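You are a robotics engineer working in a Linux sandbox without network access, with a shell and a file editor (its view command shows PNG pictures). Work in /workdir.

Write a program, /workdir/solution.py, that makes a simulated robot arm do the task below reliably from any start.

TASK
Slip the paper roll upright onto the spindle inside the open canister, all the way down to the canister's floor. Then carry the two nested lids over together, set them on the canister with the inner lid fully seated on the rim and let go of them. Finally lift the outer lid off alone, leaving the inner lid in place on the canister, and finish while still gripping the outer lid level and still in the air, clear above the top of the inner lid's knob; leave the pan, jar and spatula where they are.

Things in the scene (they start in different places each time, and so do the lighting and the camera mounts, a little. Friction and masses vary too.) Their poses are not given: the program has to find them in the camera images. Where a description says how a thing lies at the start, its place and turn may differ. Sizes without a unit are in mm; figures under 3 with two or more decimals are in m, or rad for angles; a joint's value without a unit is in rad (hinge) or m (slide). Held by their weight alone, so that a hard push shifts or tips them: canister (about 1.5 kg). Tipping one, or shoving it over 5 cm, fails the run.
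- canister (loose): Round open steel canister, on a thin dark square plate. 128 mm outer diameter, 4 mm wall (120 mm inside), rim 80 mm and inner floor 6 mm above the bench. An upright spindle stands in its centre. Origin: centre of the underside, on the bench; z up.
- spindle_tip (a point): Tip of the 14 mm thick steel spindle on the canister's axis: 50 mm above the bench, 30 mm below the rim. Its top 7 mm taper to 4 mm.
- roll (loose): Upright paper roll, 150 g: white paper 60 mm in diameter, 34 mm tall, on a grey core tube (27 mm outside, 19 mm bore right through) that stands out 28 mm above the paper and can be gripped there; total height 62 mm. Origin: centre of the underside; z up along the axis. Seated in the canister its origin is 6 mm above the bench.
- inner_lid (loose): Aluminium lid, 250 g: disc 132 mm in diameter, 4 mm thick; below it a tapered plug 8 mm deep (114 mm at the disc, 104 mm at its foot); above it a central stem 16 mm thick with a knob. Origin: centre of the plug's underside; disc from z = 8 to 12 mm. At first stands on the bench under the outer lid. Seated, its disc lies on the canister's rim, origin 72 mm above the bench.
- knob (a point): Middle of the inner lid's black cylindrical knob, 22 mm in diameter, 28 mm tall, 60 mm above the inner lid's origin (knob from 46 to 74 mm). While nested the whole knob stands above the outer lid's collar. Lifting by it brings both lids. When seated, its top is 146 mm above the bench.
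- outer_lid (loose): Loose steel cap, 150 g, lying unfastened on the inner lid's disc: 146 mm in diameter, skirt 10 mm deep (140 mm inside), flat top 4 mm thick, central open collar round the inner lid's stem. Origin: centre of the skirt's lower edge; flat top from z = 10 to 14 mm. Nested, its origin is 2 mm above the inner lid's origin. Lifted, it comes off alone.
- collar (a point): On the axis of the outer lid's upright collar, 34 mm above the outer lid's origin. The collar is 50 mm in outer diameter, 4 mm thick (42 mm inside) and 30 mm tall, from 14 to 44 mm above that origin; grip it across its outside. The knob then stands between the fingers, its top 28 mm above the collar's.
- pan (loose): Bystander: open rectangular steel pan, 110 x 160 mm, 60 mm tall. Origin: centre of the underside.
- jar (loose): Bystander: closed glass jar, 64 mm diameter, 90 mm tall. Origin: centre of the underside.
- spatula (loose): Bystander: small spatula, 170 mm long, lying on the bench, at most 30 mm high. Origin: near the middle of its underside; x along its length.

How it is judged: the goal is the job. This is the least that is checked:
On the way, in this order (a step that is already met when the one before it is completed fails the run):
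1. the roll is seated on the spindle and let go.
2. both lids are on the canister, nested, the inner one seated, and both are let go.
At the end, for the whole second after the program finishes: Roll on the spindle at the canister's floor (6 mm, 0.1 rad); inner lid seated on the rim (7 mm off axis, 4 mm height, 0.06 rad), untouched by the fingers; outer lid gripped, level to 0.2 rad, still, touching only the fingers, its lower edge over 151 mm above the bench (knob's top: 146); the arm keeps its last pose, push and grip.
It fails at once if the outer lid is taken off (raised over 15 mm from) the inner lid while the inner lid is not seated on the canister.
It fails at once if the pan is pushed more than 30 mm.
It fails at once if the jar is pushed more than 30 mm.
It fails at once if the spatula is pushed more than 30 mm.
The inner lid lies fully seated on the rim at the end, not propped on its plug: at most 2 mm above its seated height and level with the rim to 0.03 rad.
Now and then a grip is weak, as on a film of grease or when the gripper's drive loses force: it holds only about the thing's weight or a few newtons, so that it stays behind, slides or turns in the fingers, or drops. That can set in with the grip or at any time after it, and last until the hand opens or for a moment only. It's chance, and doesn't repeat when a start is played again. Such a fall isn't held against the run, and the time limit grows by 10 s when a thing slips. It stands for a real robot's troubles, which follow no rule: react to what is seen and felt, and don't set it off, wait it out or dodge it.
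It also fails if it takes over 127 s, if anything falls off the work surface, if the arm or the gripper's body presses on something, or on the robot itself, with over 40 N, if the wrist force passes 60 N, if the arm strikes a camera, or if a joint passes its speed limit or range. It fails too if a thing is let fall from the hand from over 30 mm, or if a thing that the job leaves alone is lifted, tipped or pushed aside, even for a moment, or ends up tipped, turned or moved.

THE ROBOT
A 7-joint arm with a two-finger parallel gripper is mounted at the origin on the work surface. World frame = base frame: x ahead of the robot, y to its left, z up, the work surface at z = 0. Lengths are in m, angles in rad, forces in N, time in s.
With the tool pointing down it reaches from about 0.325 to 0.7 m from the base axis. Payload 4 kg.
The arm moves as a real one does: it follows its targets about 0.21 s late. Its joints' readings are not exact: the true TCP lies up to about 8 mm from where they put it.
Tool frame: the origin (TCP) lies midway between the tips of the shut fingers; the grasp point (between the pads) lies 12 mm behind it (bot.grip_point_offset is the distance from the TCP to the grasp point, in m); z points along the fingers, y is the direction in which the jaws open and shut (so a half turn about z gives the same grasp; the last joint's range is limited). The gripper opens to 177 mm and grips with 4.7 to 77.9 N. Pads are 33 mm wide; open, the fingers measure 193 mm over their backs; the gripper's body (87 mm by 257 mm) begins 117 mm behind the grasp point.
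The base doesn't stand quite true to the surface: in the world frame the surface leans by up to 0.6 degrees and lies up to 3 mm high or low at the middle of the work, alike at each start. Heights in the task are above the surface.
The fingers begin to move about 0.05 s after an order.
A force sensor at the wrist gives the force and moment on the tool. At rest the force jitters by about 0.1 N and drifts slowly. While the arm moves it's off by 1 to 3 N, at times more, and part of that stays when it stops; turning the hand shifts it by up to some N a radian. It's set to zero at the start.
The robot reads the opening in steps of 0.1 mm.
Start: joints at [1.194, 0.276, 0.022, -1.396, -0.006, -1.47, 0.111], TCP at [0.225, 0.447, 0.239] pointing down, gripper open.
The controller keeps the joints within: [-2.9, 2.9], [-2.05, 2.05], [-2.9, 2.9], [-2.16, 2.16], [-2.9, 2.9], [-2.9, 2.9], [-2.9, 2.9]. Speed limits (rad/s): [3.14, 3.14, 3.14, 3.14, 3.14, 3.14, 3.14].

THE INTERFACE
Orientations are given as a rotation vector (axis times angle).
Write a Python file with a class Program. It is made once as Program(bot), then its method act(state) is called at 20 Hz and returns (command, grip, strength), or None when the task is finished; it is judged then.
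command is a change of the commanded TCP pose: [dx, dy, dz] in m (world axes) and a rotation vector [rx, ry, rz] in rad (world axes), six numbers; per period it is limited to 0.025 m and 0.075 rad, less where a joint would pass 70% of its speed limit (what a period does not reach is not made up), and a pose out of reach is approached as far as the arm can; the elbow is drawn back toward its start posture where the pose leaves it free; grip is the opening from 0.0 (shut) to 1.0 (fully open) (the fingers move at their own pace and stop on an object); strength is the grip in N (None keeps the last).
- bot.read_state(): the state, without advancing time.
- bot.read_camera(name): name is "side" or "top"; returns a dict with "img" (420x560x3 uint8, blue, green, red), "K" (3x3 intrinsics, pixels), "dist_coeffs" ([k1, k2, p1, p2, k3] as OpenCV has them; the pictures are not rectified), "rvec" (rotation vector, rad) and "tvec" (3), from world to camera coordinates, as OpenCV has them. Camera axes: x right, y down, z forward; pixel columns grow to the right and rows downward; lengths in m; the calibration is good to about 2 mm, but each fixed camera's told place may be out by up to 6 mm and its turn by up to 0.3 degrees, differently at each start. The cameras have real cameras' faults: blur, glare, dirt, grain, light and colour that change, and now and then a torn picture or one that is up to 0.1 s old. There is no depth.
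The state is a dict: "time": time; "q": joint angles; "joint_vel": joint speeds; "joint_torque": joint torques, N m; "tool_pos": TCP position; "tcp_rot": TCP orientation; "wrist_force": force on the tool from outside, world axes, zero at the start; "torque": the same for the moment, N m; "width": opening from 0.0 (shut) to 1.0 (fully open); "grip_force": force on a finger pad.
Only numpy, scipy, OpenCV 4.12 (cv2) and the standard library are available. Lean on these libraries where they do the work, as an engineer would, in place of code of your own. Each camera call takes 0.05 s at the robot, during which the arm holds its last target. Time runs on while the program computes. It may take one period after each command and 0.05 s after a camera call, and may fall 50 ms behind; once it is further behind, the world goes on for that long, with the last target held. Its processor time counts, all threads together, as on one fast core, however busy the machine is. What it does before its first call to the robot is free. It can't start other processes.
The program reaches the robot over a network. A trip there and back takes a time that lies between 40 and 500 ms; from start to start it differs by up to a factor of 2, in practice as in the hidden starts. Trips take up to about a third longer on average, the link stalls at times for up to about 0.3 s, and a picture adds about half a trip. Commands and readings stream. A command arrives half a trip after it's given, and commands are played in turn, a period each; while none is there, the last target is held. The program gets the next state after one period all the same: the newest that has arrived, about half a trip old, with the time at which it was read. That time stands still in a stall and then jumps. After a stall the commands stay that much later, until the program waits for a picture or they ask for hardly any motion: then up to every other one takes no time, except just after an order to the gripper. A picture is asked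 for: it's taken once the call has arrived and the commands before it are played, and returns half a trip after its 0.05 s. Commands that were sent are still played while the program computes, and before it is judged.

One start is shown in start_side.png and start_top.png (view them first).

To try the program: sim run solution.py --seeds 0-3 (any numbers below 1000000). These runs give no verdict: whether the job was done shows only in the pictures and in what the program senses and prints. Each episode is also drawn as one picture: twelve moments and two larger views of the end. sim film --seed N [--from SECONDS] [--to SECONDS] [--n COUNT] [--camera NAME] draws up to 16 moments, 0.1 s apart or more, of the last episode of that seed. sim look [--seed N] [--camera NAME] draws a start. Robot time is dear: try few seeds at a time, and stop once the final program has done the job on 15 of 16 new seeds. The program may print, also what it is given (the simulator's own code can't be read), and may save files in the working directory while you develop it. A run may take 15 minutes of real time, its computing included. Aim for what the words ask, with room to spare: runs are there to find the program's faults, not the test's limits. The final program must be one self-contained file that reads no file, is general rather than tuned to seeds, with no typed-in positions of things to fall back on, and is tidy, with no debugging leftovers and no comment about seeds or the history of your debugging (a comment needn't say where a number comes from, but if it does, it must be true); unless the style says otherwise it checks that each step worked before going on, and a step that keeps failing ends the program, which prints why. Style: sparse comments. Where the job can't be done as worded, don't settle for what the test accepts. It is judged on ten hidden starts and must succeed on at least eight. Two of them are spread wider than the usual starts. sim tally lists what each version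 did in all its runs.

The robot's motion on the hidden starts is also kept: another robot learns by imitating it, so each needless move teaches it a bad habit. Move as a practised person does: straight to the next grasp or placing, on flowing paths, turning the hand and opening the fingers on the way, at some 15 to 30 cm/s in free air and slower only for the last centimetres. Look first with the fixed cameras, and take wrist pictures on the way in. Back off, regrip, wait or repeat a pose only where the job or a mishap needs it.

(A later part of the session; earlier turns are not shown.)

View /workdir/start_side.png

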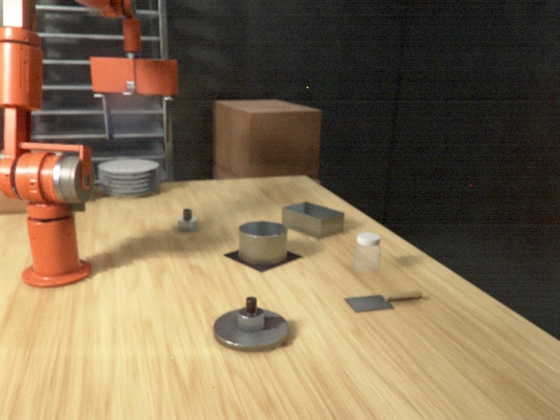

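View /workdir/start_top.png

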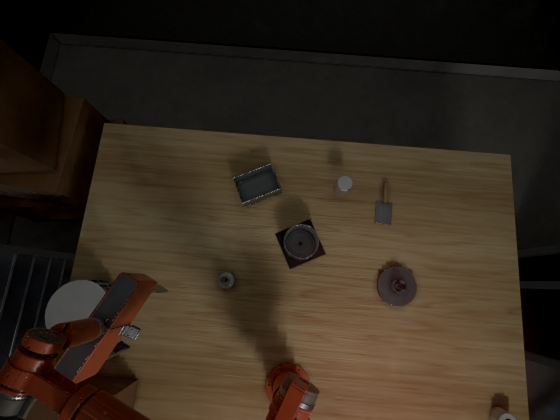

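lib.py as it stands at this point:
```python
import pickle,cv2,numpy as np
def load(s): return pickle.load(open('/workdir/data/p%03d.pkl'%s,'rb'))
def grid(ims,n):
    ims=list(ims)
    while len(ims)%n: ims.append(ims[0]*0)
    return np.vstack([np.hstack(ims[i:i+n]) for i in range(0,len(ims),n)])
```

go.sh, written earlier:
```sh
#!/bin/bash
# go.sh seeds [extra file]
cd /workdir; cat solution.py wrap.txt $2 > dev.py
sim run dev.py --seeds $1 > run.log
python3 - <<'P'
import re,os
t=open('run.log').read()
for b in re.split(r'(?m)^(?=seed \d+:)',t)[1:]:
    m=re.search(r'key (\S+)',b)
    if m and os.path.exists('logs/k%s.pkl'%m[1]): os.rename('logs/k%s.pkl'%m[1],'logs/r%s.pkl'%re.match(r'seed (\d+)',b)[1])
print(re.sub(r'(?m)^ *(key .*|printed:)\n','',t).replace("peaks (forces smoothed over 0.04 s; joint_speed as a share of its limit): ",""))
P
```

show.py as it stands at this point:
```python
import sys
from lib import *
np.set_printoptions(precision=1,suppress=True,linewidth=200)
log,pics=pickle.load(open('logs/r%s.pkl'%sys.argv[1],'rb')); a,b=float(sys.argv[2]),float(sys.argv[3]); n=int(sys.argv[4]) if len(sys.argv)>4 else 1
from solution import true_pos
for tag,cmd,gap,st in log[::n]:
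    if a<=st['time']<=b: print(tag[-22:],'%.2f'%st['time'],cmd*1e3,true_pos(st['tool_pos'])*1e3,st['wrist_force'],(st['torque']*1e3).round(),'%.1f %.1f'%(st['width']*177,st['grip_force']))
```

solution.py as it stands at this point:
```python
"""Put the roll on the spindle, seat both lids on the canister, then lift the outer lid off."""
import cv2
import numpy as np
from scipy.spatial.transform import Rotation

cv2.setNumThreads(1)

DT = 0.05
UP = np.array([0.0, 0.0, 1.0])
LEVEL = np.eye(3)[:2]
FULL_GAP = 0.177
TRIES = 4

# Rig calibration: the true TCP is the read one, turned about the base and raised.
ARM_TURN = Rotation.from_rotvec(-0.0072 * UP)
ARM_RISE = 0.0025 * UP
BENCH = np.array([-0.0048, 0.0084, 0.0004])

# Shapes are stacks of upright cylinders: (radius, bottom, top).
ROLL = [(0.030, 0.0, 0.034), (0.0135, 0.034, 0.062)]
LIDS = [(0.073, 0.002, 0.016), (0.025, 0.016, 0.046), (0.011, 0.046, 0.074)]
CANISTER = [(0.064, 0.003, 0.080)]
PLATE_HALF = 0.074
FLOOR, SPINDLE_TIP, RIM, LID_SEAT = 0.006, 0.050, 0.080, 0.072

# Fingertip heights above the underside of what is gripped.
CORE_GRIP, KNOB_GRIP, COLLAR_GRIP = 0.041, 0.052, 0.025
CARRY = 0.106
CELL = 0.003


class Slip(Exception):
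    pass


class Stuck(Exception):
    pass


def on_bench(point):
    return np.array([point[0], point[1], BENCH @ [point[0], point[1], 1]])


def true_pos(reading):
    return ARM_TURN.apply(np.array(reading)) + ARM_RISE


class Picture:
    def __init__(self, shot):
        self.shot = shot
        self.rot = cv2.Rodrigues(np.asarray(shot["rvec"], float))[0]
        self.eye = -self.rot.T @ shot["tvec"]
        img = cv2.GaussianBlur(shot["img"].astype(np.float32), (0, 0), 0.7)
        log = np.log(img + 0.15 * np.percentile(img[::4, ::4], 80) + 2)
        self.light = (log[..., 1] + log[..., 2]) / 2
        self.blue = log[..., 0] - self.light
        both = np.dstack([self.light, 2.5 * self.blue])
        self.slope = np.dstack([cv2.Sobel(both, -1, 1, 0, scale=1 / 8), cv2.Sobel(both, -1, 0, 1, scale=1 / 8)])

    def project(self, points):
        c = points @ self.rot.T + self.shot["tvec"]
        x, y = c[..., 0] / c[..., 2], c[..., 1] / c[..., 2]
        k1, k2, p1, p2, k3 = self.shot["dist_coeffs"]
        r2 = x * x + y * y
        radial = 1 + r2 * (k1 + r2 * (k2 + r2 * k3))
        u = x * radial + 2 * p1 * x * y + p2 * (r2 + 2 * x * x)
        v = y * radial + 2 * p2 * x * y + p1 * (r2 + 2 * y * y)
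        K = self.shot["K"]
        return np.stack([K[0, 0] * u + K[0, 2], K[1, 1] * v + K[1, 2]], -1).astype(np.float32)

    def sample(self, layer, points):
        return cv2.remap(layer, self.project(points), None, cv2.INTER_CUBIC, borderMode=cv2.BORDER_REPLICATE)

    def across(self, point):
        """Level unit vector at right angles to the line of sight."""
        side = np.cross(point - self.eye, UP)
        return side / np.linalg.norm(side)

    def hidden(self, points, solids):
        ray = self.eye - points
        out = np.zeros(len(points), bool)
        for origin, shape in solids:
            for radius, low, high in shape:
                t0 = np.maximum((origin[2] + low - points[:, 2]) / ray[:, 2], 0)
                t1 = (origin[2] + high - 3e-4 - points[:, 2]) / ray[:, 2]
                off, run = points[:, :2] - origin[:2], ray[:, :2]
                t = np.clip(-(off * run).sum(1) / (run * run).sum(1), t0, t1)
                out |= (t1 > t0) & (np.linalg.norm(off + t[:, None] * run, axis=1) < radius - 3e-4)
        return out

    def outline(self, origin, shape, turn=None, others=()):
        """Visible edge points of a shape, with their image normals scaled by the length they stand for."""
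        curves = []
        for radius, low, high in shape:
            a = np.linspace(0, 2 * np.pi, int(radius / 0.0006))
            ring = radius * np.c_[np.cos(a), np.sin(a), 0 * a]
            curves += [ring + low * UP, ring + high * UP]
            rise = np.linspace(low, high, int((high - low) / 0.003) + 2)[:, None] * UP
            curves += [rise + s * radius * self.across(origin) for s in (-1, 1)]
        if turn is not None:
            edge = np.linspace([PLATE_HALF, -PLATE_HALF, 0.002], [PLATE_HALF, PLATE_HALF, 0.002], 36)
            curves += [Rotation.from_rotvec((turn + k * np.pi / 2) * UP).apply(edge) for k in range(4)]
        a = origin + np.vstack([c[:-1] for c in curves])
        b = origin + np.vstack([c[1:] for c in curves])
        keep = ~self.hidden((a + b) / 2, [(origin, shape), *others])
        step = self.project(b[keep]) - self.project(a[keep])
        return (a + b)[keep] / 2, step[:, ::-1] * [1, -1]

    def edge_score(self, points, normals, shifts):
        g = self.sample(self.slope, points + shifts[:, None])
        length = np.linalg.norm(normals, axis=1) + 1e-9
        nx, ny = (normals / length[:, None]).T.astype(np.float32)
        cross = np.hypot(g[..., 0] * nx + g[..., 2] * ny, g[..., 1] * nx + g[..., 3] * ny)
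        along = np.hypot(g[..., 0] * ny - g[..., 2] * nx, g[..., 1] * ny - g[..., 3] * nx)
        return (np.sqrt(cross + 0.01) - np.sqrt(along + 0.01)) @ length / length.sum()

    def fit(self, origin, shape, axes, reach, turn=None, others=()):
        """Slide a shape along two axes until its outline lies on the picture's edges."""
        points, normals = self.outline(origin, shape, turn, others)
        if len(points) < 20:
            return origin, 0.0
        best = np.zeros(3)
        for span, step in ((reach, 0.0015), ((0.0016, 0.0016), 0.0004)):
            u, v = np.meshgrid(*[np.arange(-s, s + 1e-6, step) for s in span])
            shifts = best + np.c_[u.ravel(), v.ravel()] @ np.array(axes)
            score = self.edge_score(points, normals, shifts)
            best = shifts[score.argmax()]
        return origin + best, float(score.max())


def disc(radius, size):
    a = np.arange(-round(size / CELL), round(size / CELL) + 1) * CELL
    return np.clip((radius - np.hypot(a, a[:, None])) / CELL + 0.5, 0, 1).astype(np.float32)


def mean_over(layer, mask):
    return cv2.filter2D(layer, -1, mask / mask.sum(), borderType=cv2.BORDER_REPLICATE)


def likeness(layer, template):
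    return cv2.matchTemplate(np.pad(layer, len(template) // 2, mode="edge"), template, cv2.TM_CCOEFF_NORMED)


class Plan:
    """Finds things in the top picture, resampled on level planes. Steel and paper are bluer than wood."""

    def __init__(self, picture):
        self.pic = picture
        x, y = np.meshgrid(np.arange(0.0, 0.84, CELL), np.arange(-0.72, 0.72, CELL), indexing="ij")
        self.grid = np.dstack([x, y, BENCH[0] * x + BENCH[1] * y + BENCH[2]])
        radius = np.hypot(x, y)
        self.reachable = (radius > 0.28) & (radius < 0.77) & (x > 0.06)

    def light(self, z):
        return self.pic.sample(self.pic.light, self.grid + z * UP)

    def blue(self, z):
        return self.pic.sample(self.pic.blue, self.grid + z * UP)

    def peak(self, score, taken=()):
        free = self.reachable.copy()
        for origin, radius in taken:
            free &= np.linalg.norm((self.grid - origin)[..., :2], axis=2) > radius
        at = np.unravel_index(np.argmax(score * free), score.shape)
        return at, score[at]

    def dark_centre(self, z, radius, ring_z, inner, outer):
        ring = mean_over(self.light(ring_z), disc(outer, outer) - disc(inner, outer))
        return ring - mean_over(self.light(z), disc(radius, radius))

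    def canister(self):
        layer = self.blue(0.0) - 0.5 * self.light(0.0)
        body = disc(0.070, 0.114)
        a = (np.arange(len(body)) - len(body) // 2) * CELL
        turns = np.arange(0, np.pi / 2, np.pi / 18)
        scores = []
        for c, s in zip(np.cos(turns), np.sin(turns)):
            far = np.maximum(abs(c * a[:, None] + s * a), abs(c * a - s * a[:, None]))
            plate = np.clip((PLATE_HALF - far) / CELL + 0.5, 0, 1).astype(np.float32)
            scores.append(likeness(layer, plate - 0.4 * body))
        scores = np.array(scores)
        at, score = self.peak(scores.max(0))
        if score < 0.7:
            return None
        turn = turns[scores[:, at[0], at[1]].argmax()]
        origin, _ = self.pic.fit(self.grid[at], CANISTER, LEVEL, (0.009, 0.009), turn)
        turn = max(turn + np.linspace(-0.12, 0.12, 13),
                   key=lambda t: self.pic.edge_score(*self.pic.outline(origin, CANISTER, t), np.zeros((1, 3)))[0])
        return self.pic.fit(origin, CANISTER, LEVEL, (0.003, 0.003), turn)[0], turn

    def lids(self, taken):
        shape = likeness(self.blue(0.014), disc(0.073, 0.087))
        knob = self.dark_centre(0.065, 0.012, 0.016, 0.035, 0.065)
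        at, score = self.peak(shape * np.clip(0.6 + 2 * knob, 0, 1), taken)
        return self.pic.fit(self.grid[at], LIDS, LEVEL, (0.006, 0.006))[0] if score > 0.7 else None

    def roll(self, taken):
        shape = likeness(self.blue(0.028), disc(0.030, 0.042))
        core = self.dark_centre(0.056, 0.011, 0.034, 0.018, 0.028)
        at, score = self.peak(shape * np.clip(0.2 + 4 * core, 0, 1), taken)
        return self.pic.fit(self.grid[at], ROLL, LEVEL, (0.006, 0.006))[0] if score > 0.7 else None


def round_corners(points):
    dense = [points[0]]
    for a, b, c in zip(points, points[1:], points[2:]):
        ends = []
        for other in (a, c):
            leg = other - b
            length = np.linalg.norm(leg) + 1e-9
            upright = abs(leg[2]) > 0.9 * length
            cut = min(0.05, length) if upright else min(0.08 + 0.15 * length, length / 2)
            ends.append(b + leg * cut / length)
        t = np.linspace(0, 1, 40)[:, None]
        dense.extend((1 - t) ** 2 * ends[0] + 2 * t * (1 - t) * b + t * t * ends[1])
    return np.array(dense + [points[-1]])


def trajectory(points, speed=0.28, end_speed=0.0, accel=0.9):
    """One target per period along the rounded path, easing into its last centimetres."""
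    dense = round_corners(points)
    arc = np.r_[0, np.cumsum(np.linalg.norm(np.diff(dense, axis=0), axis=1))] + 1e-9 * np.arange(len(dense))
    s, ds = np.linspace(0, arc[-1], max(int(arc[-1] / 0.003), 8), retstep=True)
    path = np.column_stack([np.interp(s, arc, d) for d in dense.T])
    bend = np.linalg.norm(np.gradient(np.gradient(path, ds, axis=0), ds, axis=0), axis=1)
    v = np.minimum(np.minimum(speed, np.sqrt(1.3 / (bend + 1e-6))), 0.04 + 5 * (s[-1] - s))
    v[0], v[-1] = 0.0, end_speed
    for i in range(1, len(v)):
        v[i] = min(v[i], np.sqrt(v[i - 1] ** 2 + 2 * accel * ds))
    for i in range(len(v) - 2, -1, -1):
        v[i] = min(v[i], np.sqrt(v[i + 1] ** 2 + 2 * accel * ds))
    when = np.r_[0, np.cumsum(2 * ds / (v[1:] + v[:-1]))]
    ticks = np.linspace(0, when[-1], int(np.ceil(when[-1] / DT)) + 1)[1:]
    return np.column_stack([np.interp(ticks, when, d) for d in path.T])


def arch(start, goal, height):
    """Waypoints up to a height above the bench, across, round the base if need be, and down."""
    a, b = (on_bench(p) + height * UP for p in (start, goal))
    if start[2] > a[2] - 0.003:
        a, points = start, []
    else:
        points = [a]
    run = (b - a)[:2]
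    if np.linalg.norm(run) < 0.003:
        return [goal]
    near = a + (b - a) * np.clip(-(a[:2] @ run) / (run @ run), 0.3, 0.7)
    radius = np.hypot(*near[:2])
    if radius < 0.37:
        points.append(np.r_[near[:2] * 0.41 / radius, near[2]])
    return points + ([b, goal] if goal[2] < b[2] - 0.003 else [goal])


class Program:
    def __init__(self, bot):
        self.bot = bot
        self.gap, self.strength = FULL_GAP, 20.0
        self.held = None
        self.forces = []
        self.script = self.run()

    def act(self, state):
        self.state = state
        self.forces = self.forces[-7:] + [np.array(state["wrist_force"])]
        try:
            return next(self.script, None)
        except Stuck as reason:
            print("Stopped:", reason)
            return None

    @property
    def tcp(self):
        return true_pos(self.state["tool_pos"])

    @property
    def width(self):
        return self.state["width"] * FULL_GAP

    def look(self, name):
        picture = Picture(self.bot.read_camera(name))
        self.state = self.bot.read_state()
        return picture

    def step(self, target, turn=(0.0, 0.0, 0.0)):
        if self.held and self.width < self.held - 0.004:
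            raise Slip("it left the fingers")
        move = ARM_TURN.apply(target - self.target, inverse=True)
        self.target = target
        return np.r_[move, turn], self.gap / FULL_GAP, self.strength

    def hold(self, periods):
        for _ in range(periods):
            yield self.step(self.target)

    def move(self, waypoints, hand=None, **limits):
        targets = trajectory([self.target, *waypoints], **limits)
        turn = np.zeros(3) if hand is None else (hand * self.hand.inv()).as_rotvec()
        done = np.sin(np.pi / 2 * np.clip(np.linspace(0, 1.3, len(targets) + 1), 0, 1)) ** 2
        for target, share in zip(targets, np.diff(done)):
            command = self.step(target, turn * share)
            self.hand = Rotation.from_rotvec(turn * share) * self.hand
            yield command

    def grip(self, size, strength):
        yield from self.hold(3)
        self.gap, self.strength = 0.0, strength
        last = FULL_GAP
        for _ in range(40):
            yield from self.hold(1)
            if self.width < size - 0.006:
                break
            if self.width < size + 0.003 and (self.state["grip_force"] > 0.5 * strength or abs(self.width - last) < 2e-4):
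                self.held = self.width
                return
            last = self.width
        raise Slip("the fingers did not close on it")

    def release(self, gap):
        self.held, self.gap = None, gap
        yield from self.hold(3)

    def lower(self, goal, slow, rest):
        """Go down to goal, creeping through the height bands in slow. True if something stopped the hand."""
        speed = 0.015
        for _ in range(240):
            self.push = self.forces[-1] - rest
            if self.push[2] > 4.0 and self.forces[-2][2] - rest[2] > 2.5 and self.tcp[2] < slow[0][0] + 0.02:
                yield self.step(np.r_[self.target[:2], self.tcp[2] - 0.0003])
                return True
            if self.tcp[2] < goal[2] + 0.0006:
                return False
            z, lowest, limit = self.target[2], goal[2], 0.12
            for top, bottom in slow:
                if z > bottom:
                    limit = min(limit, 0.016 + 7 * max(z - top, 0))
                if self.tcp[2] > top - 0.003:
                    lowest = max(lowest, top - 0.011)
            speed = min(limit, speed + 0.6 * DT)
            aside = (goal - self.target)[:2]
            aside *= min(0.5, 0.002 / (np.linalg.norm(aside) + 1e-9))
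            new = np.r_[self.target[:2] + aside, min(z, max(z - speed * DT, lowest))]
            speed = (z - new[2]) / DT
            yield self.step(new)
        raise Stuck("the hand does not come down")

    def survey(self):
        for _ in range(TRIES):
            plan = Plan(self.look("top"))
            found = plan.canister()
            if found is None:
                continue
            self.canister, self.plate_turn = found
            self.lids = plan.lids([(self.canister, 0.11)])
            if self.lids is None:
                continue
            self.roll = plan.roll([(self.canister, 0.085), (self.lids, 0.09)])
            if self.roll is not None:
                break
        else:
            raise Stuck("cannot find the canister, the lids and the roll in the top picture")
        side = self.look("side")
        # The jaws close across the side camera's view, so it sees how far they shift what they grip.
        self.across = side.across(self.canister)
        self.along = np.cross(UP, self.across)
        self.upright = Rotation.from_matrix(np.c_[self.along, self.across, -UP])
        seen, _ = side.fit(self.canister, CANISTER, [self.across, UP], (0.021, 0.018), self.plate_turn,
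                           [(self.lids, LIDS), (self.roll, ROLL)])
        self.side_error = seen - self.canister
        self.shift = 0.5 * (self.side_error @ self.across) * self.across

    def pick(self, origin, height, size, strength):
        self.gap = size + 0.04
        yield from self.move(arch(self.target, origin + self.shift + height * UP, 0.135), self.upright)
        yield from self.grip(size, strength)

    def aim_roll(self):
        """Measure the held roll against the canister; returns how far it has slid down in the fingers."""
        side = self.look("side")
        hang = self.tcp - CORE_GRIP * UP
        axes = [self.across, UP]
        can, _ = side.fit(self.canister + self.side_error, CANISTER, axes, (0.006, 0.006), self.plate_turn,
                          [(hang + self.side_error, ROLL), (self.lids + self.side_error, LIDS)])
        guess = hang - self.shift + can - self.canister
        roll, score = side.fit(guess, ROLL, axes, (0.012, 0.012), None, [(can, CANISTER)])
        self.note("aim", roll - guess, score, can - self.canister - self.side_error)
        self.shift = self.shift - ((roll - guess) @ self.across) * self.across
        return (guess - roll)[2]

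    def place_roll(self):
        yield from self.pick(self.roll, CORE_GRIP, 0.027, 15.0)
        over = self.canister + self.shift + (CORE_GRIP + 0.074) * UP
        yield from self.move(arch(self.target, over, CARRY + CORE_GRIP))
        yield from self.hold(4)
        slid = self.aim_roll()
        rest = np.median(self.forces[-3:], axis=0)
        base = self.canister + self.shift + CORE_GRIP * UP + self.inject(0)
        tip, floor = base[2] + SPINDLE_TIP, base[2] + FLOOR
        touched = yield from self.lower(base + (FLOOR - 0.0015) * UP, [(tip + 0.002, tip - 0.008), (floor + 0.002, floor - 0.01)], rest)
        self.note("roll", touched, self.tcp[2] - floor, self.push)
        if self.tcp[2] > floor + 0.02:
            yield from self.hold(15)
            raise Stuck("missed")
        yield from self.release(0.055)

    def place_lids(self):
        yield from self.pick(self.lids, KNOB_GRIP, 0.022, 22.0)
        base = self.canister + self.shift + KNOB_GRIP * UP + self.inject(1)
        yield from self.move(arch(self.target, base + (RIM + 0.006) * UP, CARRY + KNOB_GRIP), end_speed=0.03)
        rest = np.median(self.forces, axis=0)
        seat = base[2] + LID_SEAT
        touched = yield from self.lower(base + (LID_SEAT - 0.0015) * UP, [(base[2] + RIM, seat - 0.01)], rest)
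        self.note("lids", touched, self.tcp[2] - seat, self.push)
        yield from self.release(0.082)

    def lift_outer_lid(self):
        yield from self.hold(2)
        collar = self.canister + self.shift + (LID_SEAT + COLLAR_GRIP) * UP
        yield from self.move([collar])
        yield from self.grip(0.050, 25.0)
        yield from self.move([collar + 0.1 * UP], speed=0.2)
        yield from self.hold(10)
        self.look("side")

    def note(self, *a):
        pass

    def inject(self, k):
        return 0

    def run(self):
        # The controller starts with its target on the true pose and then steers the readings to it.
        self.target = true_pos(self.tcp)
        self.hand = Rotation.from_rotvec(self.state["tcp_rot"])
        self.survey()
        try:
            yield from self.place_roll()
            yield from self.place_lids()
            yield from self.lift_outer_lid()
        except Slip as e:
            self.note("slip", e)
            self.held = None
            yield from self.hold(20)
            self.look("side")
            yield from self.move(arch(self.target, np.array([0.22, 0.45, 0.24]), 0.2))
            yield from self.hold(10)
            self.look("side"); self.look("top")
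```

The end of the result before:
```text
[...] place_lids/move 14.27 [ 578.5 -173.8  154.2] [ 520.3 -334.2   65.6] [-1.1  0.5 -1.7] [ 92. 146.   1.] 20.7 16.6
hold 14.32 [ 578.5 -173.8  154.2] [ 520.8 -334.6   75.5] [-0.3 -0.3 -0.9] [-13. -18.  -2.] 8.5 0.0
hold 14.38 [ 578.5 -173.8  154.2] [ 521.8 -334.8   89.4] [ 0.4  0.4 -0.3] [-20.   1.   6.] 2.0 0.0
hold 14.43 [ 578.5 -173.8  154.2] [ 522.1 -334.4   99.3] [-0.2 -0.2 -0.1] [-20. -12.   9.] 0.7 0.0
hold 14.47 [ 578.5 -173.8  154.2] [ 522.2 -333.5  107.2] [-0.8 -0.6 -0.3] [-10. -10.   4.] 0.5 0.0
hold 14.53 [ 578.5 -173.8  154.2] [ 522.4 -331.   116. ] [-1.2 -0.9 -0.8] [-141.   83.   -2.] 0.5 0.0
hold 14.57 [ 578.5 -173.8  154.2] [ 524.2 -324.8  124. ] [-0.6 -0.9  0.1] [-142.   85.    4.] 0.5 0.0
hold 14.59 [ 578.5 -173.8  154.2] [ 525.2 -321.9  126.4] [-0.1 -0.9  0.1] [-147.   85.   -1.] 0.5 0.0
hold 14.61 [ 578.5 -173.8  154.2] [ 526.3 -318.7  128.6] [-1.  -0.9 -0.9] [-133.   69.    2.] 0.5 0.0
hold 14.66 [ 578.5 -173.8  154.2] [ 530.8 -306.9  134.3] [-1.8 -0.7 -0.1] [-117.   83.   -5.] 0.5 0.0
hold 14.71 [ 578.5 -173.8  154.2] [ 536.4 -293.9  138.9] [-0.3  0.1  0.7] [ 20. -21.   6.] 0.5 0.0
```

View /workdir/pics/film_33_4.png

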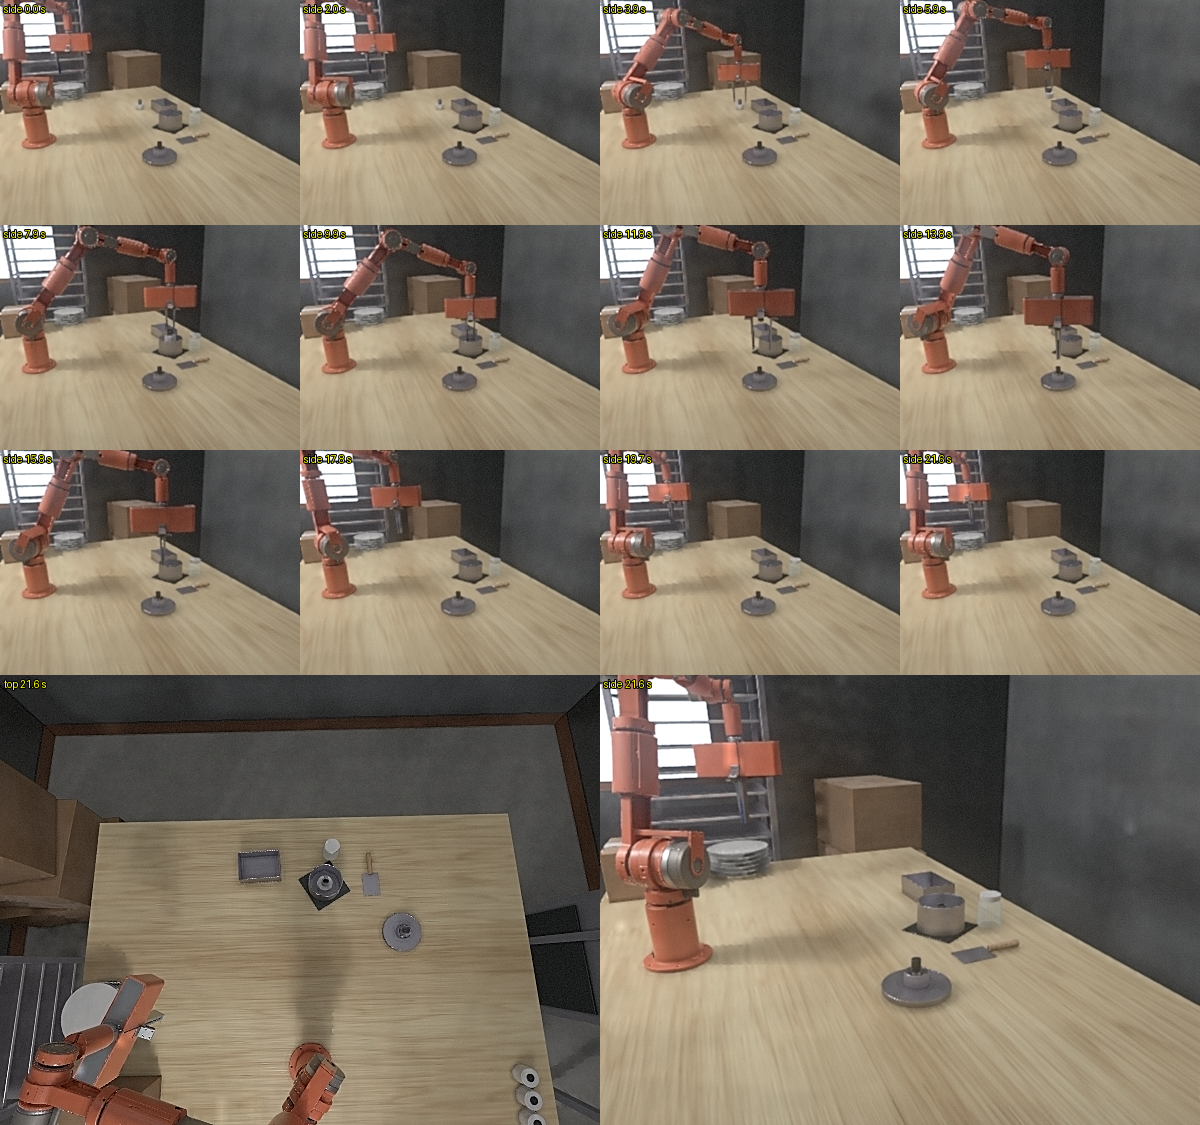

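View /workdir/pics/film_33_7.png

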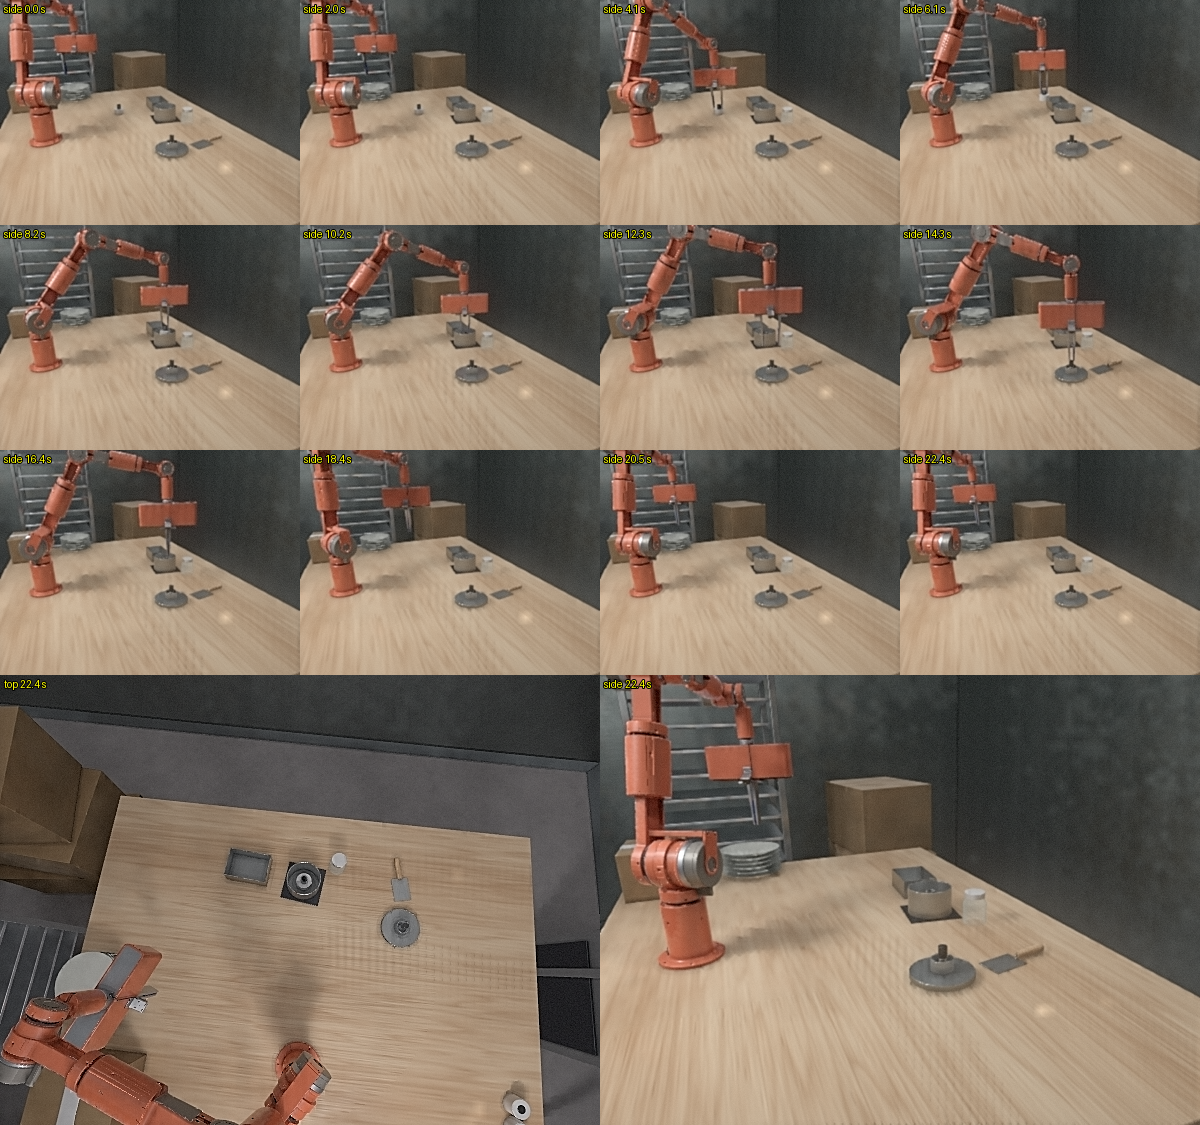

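```bash
cd /workdir; python3 show.py 5 6.6 10.8 2; python3 show.py 5 16 23 2; cat > pics.py <<'E'
import sys
from lib import *
from solution import *
ims=[]
for s in sys.argv[2:]:
  log,pics=pickle.load(open('logs/r%s.pkl'%s,'rb'))
  for name,fn,c,st,v in pics:
    if fn not in sys.argv[1].split(',') or name!='side': continue
    p=Picture(c); u=np.round(p.project(true_pos(st['tool_pos'])-.03*UP)).astype(int)
    im=cv2.getRectSubPix(c['img'],(100,120),(float(u[0]),float(u[1]))); im=cv2.resize(np.clip(im*(240/np.percentile(im,99)),0,255).astype('u1'),None,fx=4,fy=4,interpolation=cv2.INTER_CUBIC); cv2.putText(im,s+fn,(5,15),0,.6,(255,0,0)); ims.append(im)
cv2.imwrite('m1.png',grid(ims,5))
E
python3 pics.py aim_roll,lift_outer_lid 2 3 4 5 6 7 8 9
```

View /workdir/m1.png

```text
place_roll/move 6.63 [595.  -65.5 141.4] [ 460.  -161.2  142.2] [ 0.6  0.1 -1.7] [-30.   8.  18.] 27.2 15.0
place_roll/move 6.74 [617.5 -49.8 137.6] [ 484.7 -143.8  143.5] [-1.  -1.5 -1.1] [-7. 15.  8.] 27.2 15.0
place_roll/move 6.84 [635.3 -37.4 131.5] [ 507.8 -127.   144. ] [ 0.6 -0.1 -3.2] [26.  7. 10.] 27.2 15.0
place_roll/move 6.95 [645.3 -30.5 124.3] [ 532.6 -110.   144.1] [ 0.8  0.5 -3.3] [ 25. -38.  -0.] 27.2 15.0
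place_roll/move 7.03 [649.4 -27.6 117.4] [549.  -98.6 144. ] [ 1.1 -0.1 -2.2] [-5. 26. 14.] 27.2 15.0
place_roll/move 7.15 [650.2 -27.1 113.4] [577.  -79.4 142.7] [-1.5 -0.1 -1.4] [-10.  17.  16.] 27.2 15.0
place_roll/hold 7.26 [650.3 -27.  112. ] [601.2 -62.7 139.6] [ 0.5 -1.1 -1.1] [ 15. -12.  21.] 27.2 15.0
place_roll/hold 7.35 [650.3 -27.  112. ] [620.5 -50.  135. ] [ 1.6  0.5 -1.2] [  87. -203.    7.] 27.2 15.0
place_roll/lower 7.46 [652.1 -27.8 109.8] [635.  -39.2 128.1] [ 1.5 -0.4 -1.8] [ 82. -95.   8.] 27.2 15.0
place_roll/lower 8.04 [654.6 -28.9 100.8] [649.6 -27.  112.2] [ 0.1  0.1 -1.9] [10. 14.  6.] 27.2 15.0
place_roll/lower 8.15 [655.2 -29.2  93.3] [649.8 -26.8 112. ] [-0.  -0.  -1.8] [17. 19. -6.] 27.2 15.0
place_roll/lower 8.24 [655.4 -29.2  90.1] [649.8 -26.9 112. ] [-0.1  0.  -1.9] [11. 24.  3.] 27.2 15.0
place_roll/lower 8.33 [655.4 -29.2  88.5] [649.8 -27.2 111.8] [-0.   0.3 -1.3] [32. 19.  2.] 27.2 15.0
place_roll/lower 8.42 [655.4 -29.2  86.9] [649.8 -27.9 110.1] [-0.2 -0.  -2.1] [-9. 76. 13.] 27.2 15.0
place_roll/lower 8.52 [655.4 -29.2  85.3] [652.5 -28.8 106.1] [-0.4 -0.1 -2. ] [-15.  39.  11.] 27.2 15.0
place_roll/lower 8.60 [655.4 -29.2  83.7] [655.7 -29.3 102. ] [ 0.3  0.5 -0.9] [-22.   2.  16.] 27.2 15.0
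place_roll/lower 8.74 [655.4 -29.2  82.1] [656.4 -29.6  94.1] [ 0.7 -0.2 -2.2] [ 4. 23.  4.] 27.2 15.0
place_roll/lower 8.84 [655.4 -29.2  80.5] [654.7 -29.9  90.8] [ 0.3 -0.  -1.8] [-3. 19. 17.] 27.2 15.0
place_roll/lower 8.93 [655.4 -29.2  79. ] [654.8 -29.9  88.7] [ 0.2 -0.2 -1.7] [-6.  5. 13.] 27.2 15.0
place_roll/lower 9.03 [655.4 -29.2  77.5] [654.9 -29.9  86.8] [-0.1 -0.1 -2. ] [11. 22.  1.] 27.2 15.0
place_roll/lower 9.13 [655.4 -29.2  70. ] [655.  -29.9  85. ] [ 0.2  0.5 -1.6] [21.  9. -2.] 27.2 15.0
place_roll/lower 9.25 [655.4 -29.2  58. ] [654.7 -29.6  83. ] [-0.6  0.5 -0.5] [204. 238.  11.] 27.2 15.0
place_roll/lower 9.28 [655.4 -29.2  49.8] [654.7 -29.4  82.5] [-1.   0.7 -0.2] [276. 323.  11.] 27.2 15.0
place_roll/lower 9.44 [655.4 -29.2  46.3] [654.3 -28.5  80. ] [-2.1  2.1 -0.9] [621. 627.  16.] 27.2 15.0
place_roll/lower 9.54 [655.4 -29.2  44.6] [654.  -28.4  77.6] [-2.7  2.  -1. ] [752. 857.  22.] 27.2 15.0
place_roll/lower 9.64 [655.4 -29.2  43. ] [654.4 -28.8  73.5] [-2.3  2.  -0.7] [699. 762.  19.] 27.2 15.0
place_roll/lower 9.72 [655.4 -29.2  42.5] [654.9 -29.3  69.1] [-1.5  2.3 -0.7] [649. 684.  16.] 27.2 15.0
place_roll/lower 9.83 [655.4 -29.2  42.5] [655.  -29.5  59.2] [-2.2  2.2 -0.8] [729. 567.  19.] 27.2 15.0
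place_roll/lower 9.93 [655.4 -29.2  42.5] [655.  -29.3  52.3] [-1.7  2.9 -1.7] [788. 494.  24.] 27.2 15.0
place_roll/lower 10.03 [655.4 -29.2  42.5] [655.  -29.2  48.1] [-2.1  2.9 -1. ] [883. 552.  11.] 27.2 15.0
place_roll/lower 10.13 [655.4 -29.2  42.5] [655.2 -29.4  45.5] [-1.2  3.1 -1.2] [805. 444.   9.] 27.2 15.0
place_roll/lower 10.24 [655.4 -29.2  42.5] [655.5 -29.7  44. ] [-1.5  3.1  0.6] [855. 457.  16.] 27.2 15.0
place_roll/lower 10.31 [655.4 -29.2  42.5] [655.5 -29.7  43.8] [-1.9  3.5  3. ] [938. 605.  27.] 27.2 15.0
lace_roll/release/hold 10.41 [655.4 -29.2  43.5] [655.6 -29.6  43.8] [-2.7  3.8  6.1] [1020.  790.   25.] 27.2 15.0
lace_roll/release/hold 10.54 [655.4 -29.2  43.5] [655.6 -29.6  43.7] [-3.3  4.2  8.5] [1088.  967.   14.] 27.2 15.0
place_lids/pick/move 10.63 [655.4 -29.2  48. ] [655.6 -29.6  43.7] [-3.9  4.2  9.8] [1114. 1103.   13.] 27.2 15.0
place_lids/pick/move 10.74 [655.4 -29.2  61.2] [655.6 -29.6  43.7] [-4.6  4.3 11.3] [1140. 1270.   16.] 27.2 15.1
place_lids/move 16.05 [578.9  68.3 155.9] [473.7 202.  156.9] [-0.4 -0.2 -4. ] [-5. 31. 12.] 21.5 22.0
place_lids/move 16.12 [595.8  46.7 155. ] [485.1 187.7 156.8] [ 0.3 -0.7 -3.3] [-6. 17. 15.] 21.5 22.0
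place_lids/move 16.25 [612.8  25.1 153.4] [507.8 159.1 156.5] [-0.4 -1.  -3.8] [-11.  33.   9.] 21.5 22.0
place_lids/move 16.35 [629.5   3.7 150.7] [524.8 137.6 156.2] [-0.3  0.  -2.6] [17. 28. 15.] 21.5 22.0
place_lids/move 16.44 [642.3 -12.5 147.2] [540.5 117.2 156.1] [ 0.4  0.  -4.3] [40. 30. 12.] 21.5 22.0
place_lids/move 16.53 [650.1 -22.4 143.4] [556.1  96.3 155.9] [ 0.1  0.1 -4.5] [-51.  -1.   5.] 21.5 22.0
place_lids/move 16.62 [654.2 -27.7 139.1] [571.3  76.9 155.4] [-0.3 -0.2 -4.2] [ 8. 42. -0.] 21.5 22.0
place_lids/move 16.68 [655.4 -29.2 135. ] [579.6  66.6 154.9] [ 0.1 -0.6 -3.9] [42. 28.  7.] 21.5 22.0
place_lids/lower 16.83 [655.4 -29.2 130.7] [606.2  32.7 152.8] [-0.  -0.9 -3.7] [-7. -0.  8.] 21.5 22.0
place_lids/lower 16.94 [655.4 -29.2 128.4] [623.9  10.3 150. ] [ 0.3  0.2 -3.4] [-23. -18.   3.] 21.5 22.0
place_lids/lower 17.03 [655.4 -29.2 126.8] [635.8  -7.4 146.9] [ 1.  -1.6 -2.7] [-296. -116.    7.] 21.5 22.0
place_lids/lower 17.14 [655.4 -29.2 125.2] [644.9 -19.7 142.8] [ 0.9 -1.8 -3.3] [-106.  -57.    3.] 21.5 22.0
place_lids/lower 17.23 [655.4 -29.2 123.6] [649.8 -25.2 139.4] [ 1.4 -0.8 -3.7] [ -72. -123.   12.] 21.5 22.0
place_lids/lower 17.33 [655.4 -29.2 122. ] [651.3 -27.9 135.5] [ 0.1 -0.4 -3.3] [-30.  16.  -6.] 21.5 22.0
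place_lids/lower 17.44 [655.4 -29.2 120.4] [652.8 -28.7 132.6] [-0.9 -0.3 -3.9] [-23. 155.  11.] 21.5 22.0
place_lids/lower 17.52 [655.4 -29.2 119.5] [655.7 -28.8 131.4] [ 0.3 -0.6 -3. ] [-18. -31.  15.] 21.5 22.0
place_lids/lower 17.63 [655.4 -29.2 119.5] [656.7 -28.1 128.7] [-0.1 -0.4 -3.9] [-5.  9. 16.] 21.5 22.0
place_lids/lower 17.74 [655.4 -29.2 119.5] [654.8 -27.  126.1] [ 0.3  0.4 -4.6] [140.  17.  19.] 21.5 22.0
place_lids/lower 17.84 [655.4 -29.2 119.5] [654.6 -28.5 124.2] [-0.  -0.5 -4.7] [-15. -25.   7.] 21.5 22.0
place_lids/lower 17.94 [655.4 -29.2 119.5] [654.8 -29.2 122.4] [ 0.2 -0.4 -4.1] [ 4.  6. 13.] 21.5 22.0
place_lids/lower 18.04 [655.4 -29.2 121.4] [655.  -29.6 121.7] [-0.7  0.5  3.3] [264. 444.  17.] 21.5 22.0
lace_lids/release/hold 18.12 [655.4 -29.2 121.4] [655.3 -29.8 121.6] [-1.5  0.6  8.3] [372. 646.  22.] 21.5 22.1
lift_outer_lid/hold 18.24 [655.4 -29.2 121.4] [655.5 -29.8 121.6] [-2.8  1.1 12.8] [468. 894.  14.] 21.5 22.1
lift_outer_lid/move 18.30 [655.4 -29.2 119.6] [655.6 -29.9 121.6] [-3.   1.2 14.2] [491. 961.  11.] 21.5 22.1
lift_outer_lid/move 18.44 [655.4 -29.2 112.2] [655.8 -29.9 121.5] [-3.5  1.5 17.2] [ 556. 1119.    6.] 21.5 22.1
lift_outer_lid/move 18.54 [655.4 -29.2 102.4] [656.1 -30.  120.7] [ 0.7 -0.4  1. ] [-17.  -9.  11.] 23.8 0.0
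lift_outer_lid/move 18.64 [655.4 -29.2  96.8] [656.1 -30.2 119.9] [-0.3 -0.2  1.4] [-26.  18.  11.] 39.9 0.0
lift_outer_lid/move 18.72 [655.4 -29.2  94. ] [655.6 -30.1 119.4] [-0.   0.   0.3] [ 3.  5. 12.] 54.5 0.0
ft_outer_lid/grip/hold 18.82 [655.4 -29.2  94. ] [655.3 -30.1 119.2] [-0.2 -0.3  0.2] [-12.  26.  16.] 75.4 0.0
ft_outer_lid/grip/hold 18.94 [655.4 -29.2  94. ] [654.4 -30.1 117.1] [ 0.3 -0.   0.4] [-13.  17.   6.] 81.4 0.0
ft_outer_lid/grip/hold 19.02 [655.4 -29.2  94. ] [654.7 -30.1 113.9] [-0.   0.3 -0.1] [-9. 14. 14.] 81.9 0.0
ft_outer_lid/grip/hold 19.14 [655.4 -29.2  94. ] [655.2 -30.  106.6] [-0.2 -0.   0. ] [-6. 31.  4.] 82.0 0.0
ft_outer_lid/grip/hold 19.24 [655.4 -29.2  94. ] [655.  -29.9 100.6] [ 0.4  0.  -0.2] [10.  5. -1.] 82.0 0.0
ft_outer_lid/grip/hold 19.34 [655.4 -29.2  94. ] [655.  -29.9  97. ] [ 0.3 -0.2 -0.6] [ -6. -14.  11.] 82.0 0.0
ft_outer_lid/grip/hold 19.44 [655.4 -29.2  94. ] [655.  -29.9  95.3] [ 0.3 -0.5  0.2] [-20.   1.  24.] 72.6 0.0
ft_outer_lid/grip/hold 19.52 [655.4 -29.2  94. ] [655.1 -29.9  94.7] [ 0.4 -0.7 -0.1] [-30.   3.  28.] 57.2 0.0
lift_outer_lid/move 19.63 [655.4 -29.2  98.3] [655.3 -29.9  94.5] [ 0.5 -0.3  2.1] [29. 33. 24.] 49.6 25.0
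lift_outer_lid/move 19.73 [655.4 -29.2 110.8] [655.3 -29.9  94.5] [ 0.1 -0.1  3.8] [ 57. 115.  16.] 49.6 25.0
lift_outer_lid/move 19.82 [655.4 -29.2 129.6] [655.3 -29.9  94.5] [-0.3 -0.   5.8] [ 94. 240.  18.] 49.6 25.0
lift_outer_lid/move 19.94 [655.4 -29.2 148.9] [655.4 -30.   94.4] [-0.7 -0.1  7.4] [111. 321.  23.] 49.6 25.0
lift_outer_lid/move 20.04 [655.4 -29.2 167.7] [655.5 -30.   94.4] [-0.9 -0.   8.1] [118. 365.  18.] 49.6 25.0
lift_outer_lid/move 20.14 [655.4 -29.2 180.8] [655.5 -30.   94.4] [ 0.1 -0.   7.7] [102.  76.   7.] 49.6 25.0
lift_outer_lid/move 20.25 [655.4 -29.2 188.9] [654.1 -29.7  95.4] [ 0.3 -0.2 -3. ] [-22.  14.  15.] 49.6 25.0
lift_outer_lid/move 20.33 [655.4 -29.2 192.7] [651.7 -29.5 104.5] [ 0.  -0.5 -2.7] [-0. 81. 19.] 49.6 25.0
lift_outer_lid/hold 20.45 [655.4 -29.2 194. ] [653.7 -29.7 124.5] [ 0.1  0.2 -1.3] [  3. -40.   2.] 49.6 25.0
lift_outer_lid/hold 20.52 [655.4 -29.2 194. ] [654.1 -29.7 138. ] [-0.1  0.1 -0.5] [-6.  6. 18.] 49.6 25.0
lift_outer_lid/hold 20.58 [655.4 -29.2 194. ] [654.3 -29.7 148.4] [ 0.2 -0.1 -0.5] [-3. -7. 11.] 49.6 25.0
lift_outer_lid/hold 20.72 [655.4 -29.2 194. ] [654.6 -29.8 168.4] [-0.2 -1.6 -0.8] [-30.  15.  23.] 49.6 25.0
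lift_outer_lid/hold 20.80 [655.4 -29.2 194. ] [654.6 -29.8 177.4] [-0.9 -0.6 -1.2] [-13.  30.  15.] 49.6 25.0
 20.94 [655.4 -29.2 194. ] [654.8 -29.9 187.7] [ 0.5 -0.4 -0.2] [-13.  -9.  18.] 49.6 25.0
```

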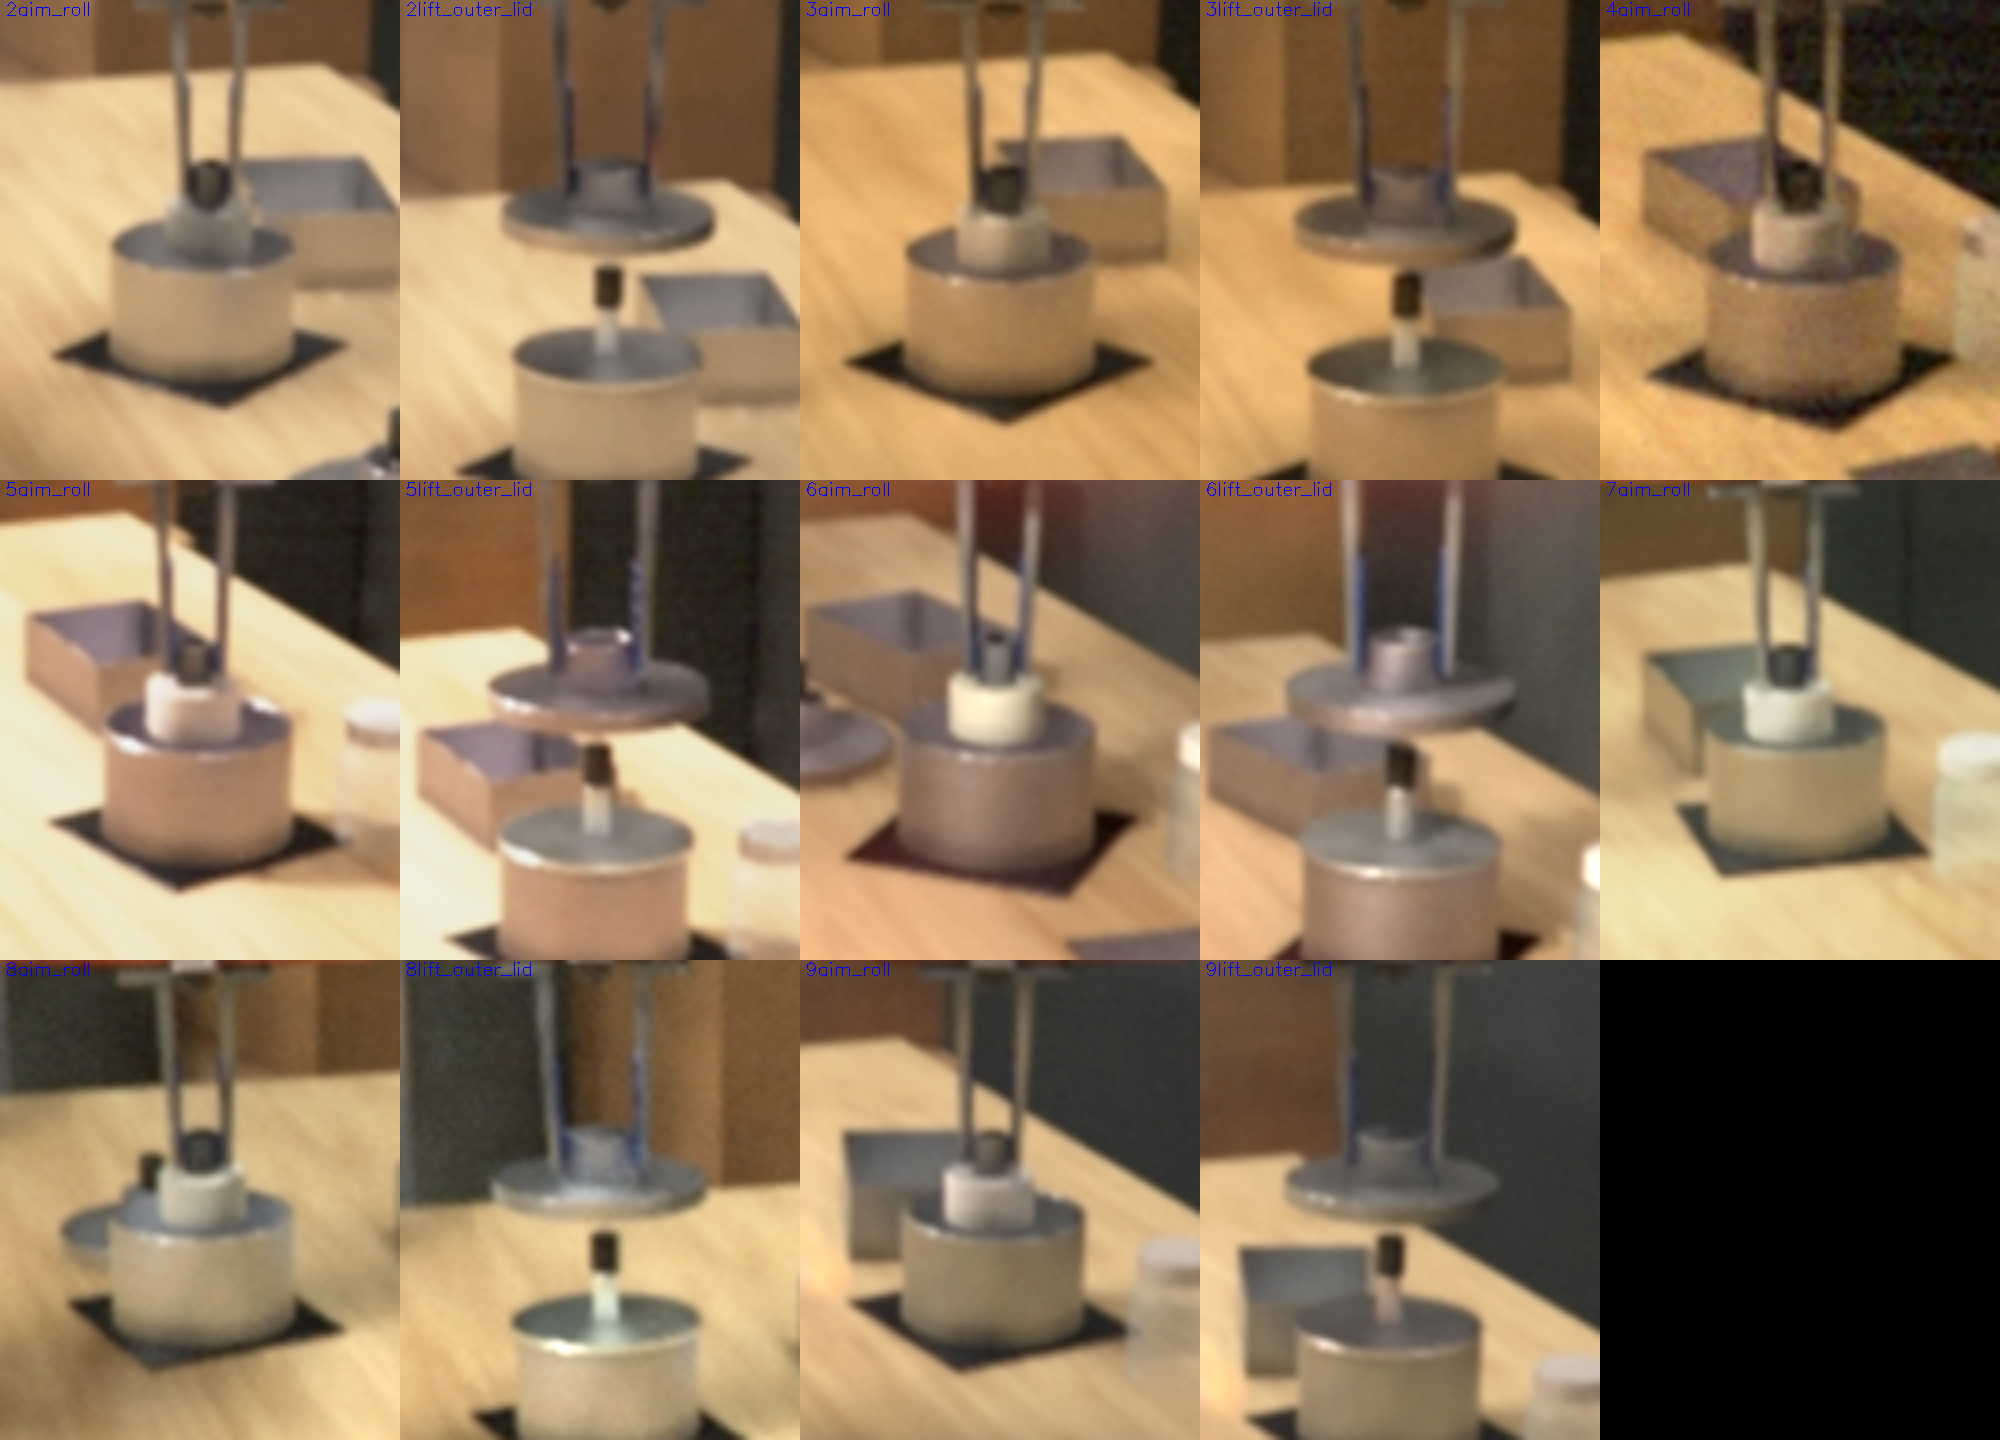

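```bash
cd /workdir; python3 - <<'E'
t=open('solution.py').read()
t=t.replace("cut = min(0.05, length) if upright","cut = min(0.05, 0.55 * length) if upright")
t=t.replace("v = np.minimum(np.minimum(speed, np.sqrt(1.3 / (bend + 1e-6))), 0.04 + 5 * (s[-1] - s))","v = np.minimum(np.minimum(speed, np.sqrt(1.3 / (bend + 1e-6))), 0.035 + 5 * np.minimum(s[-1] - s, 1.3 * s))")
t=t.replace("CORE_GRIP + 0.074","CORE_GRIP + 0.068").replace("CARRY = 0.106","CARRY = 0.110").replace("RIM + 0.006","RIM + 0.002").replace("end_speed=0.03","end_speed=0.016")
open('solution.py','w').write(t)
E
cat > inj.txt <<'E'
    def inject(s,k):
        key=int(abs(s.pics[0][2]['tvec'][0])*1e5)
        s.cases={}
        e=CASES[min(CASES,key=lambda a:abs(a-s.pics[0][2]['tvec'][0]))]
        print('inject',e[k]); return s.along*e[k]*1e-3
    def release(s,gap):
        yield from s.hold(14)
        yield from super().release(gap)
E
python3 - <<'E'
from lib import *
c={float(load(s)[0][1]['tvec'][0]):e for s,e in {2:(6,6),3:(-6,-6.5),6:(0,10),8:(10,0),9:(-11,0),10:(0,-10)}.items()}
open('inj.txt','a').write('CASES=%r\n'%c)
E
./go.sh 2,3,6,8,9,10 inj.txt
```

```text
seed 2: ran (10.02 s, 0.33 s of it while the program computed)
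  {'wrist_N': 18.76, 'joint_speed': 0.22}
    6.3 aim [ 0.001  -0.0004 -0.0015] 0.0813 [ 0.0004 -0.0001  0.0004]
    inject 6
    7.7 roll True 0.0358 [-4.4138 -0.0313  4.299 ]
    Stopped: missed
seed 3: ran (10.43 s, 0.33 s of it while the program computed)
  {'wrist_N': 15.27, 'joint_speed': 0.22}
    6.6 aim [-0.0022  0.0007  0.0004] 0.0819 [ 0.0004 -0.0001  0.0004]
    inject -6
    8.1 roll True 0.0337 [-2.0393  2.752   4.0121]
    Stopped: missed
seed 6: ran (22.5 s, 0.28 s of it while the program computed)
  {'wrist_N': 13.68, 'joint_speed': 0.24}
    7.8 aim [ 0.0037 -0.0017  0.003 ] 0.1013 [ 0.0004 -0.0002 -0.    ]
    inject 0
    10.3 roll True -0.0002 [ 2.6589 -1.5232  4.5552]
    inject 10
    16.5 lids True 0.008 [-0.2225 -0.8255  6.16  ]
seed 8: ran (13.21 s, 0.28 s of it while the program computed)
  {'wrist_N': 12.9, 'joint_speed': 0.3}
    9.4 aim [ 0.0015 -0.0003  0.0019] 0.1228 [-0.0004  0.0001 -0.    ]
    inject 10
    10.6 roll True 0.0427 [0.1264 0.1502 5.5452]
    Stopped: missed
seed 9: ran (12.17 s, 0.18 s of it while the program computed)
  {'wrist_N': 19.97, 'joint_speed': 0.25}
    8.8 aim [-0.001   0.0005  0.0019] 0.1092 [ 0.      0.     -0.0004]
    inject -11
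    9.8 roll True 0.0431 [-4.2233 -0.7352  7.0751]
    Stopped: missed
seed 10: ran (23.29 s, 0.18 s of it while the program computed)
  {'wrist_N': 23.12, 'joint_speed': 0.22}
    7.2 aim [-0.0028  0.001   0.0015] 0.1141 [ 0.  0. -0.]
    inject 0
    9.7 roll True 0.0002 [-1.4171  1.1812  5.2492]
    inject -10
    17.2 lids True 0.0067 [-1.7922  2.1158  9.1523]
seed 2 drawn, picture: /workdir/pics/film_39_2.png
seed 3 drawn, picture: /workdir/pics/film_39_3.png
seed 6 drawn, picture: /workdir/pics/film_39_6.png
seed 8 drawn, picture: /workdir/pics/film_39_8.png
seed 9 drawn, picture: /workdir/pics/film_39_9.png
seed 10 drawn, picture: /workdir/pics/film_39_10.png
6 run
```

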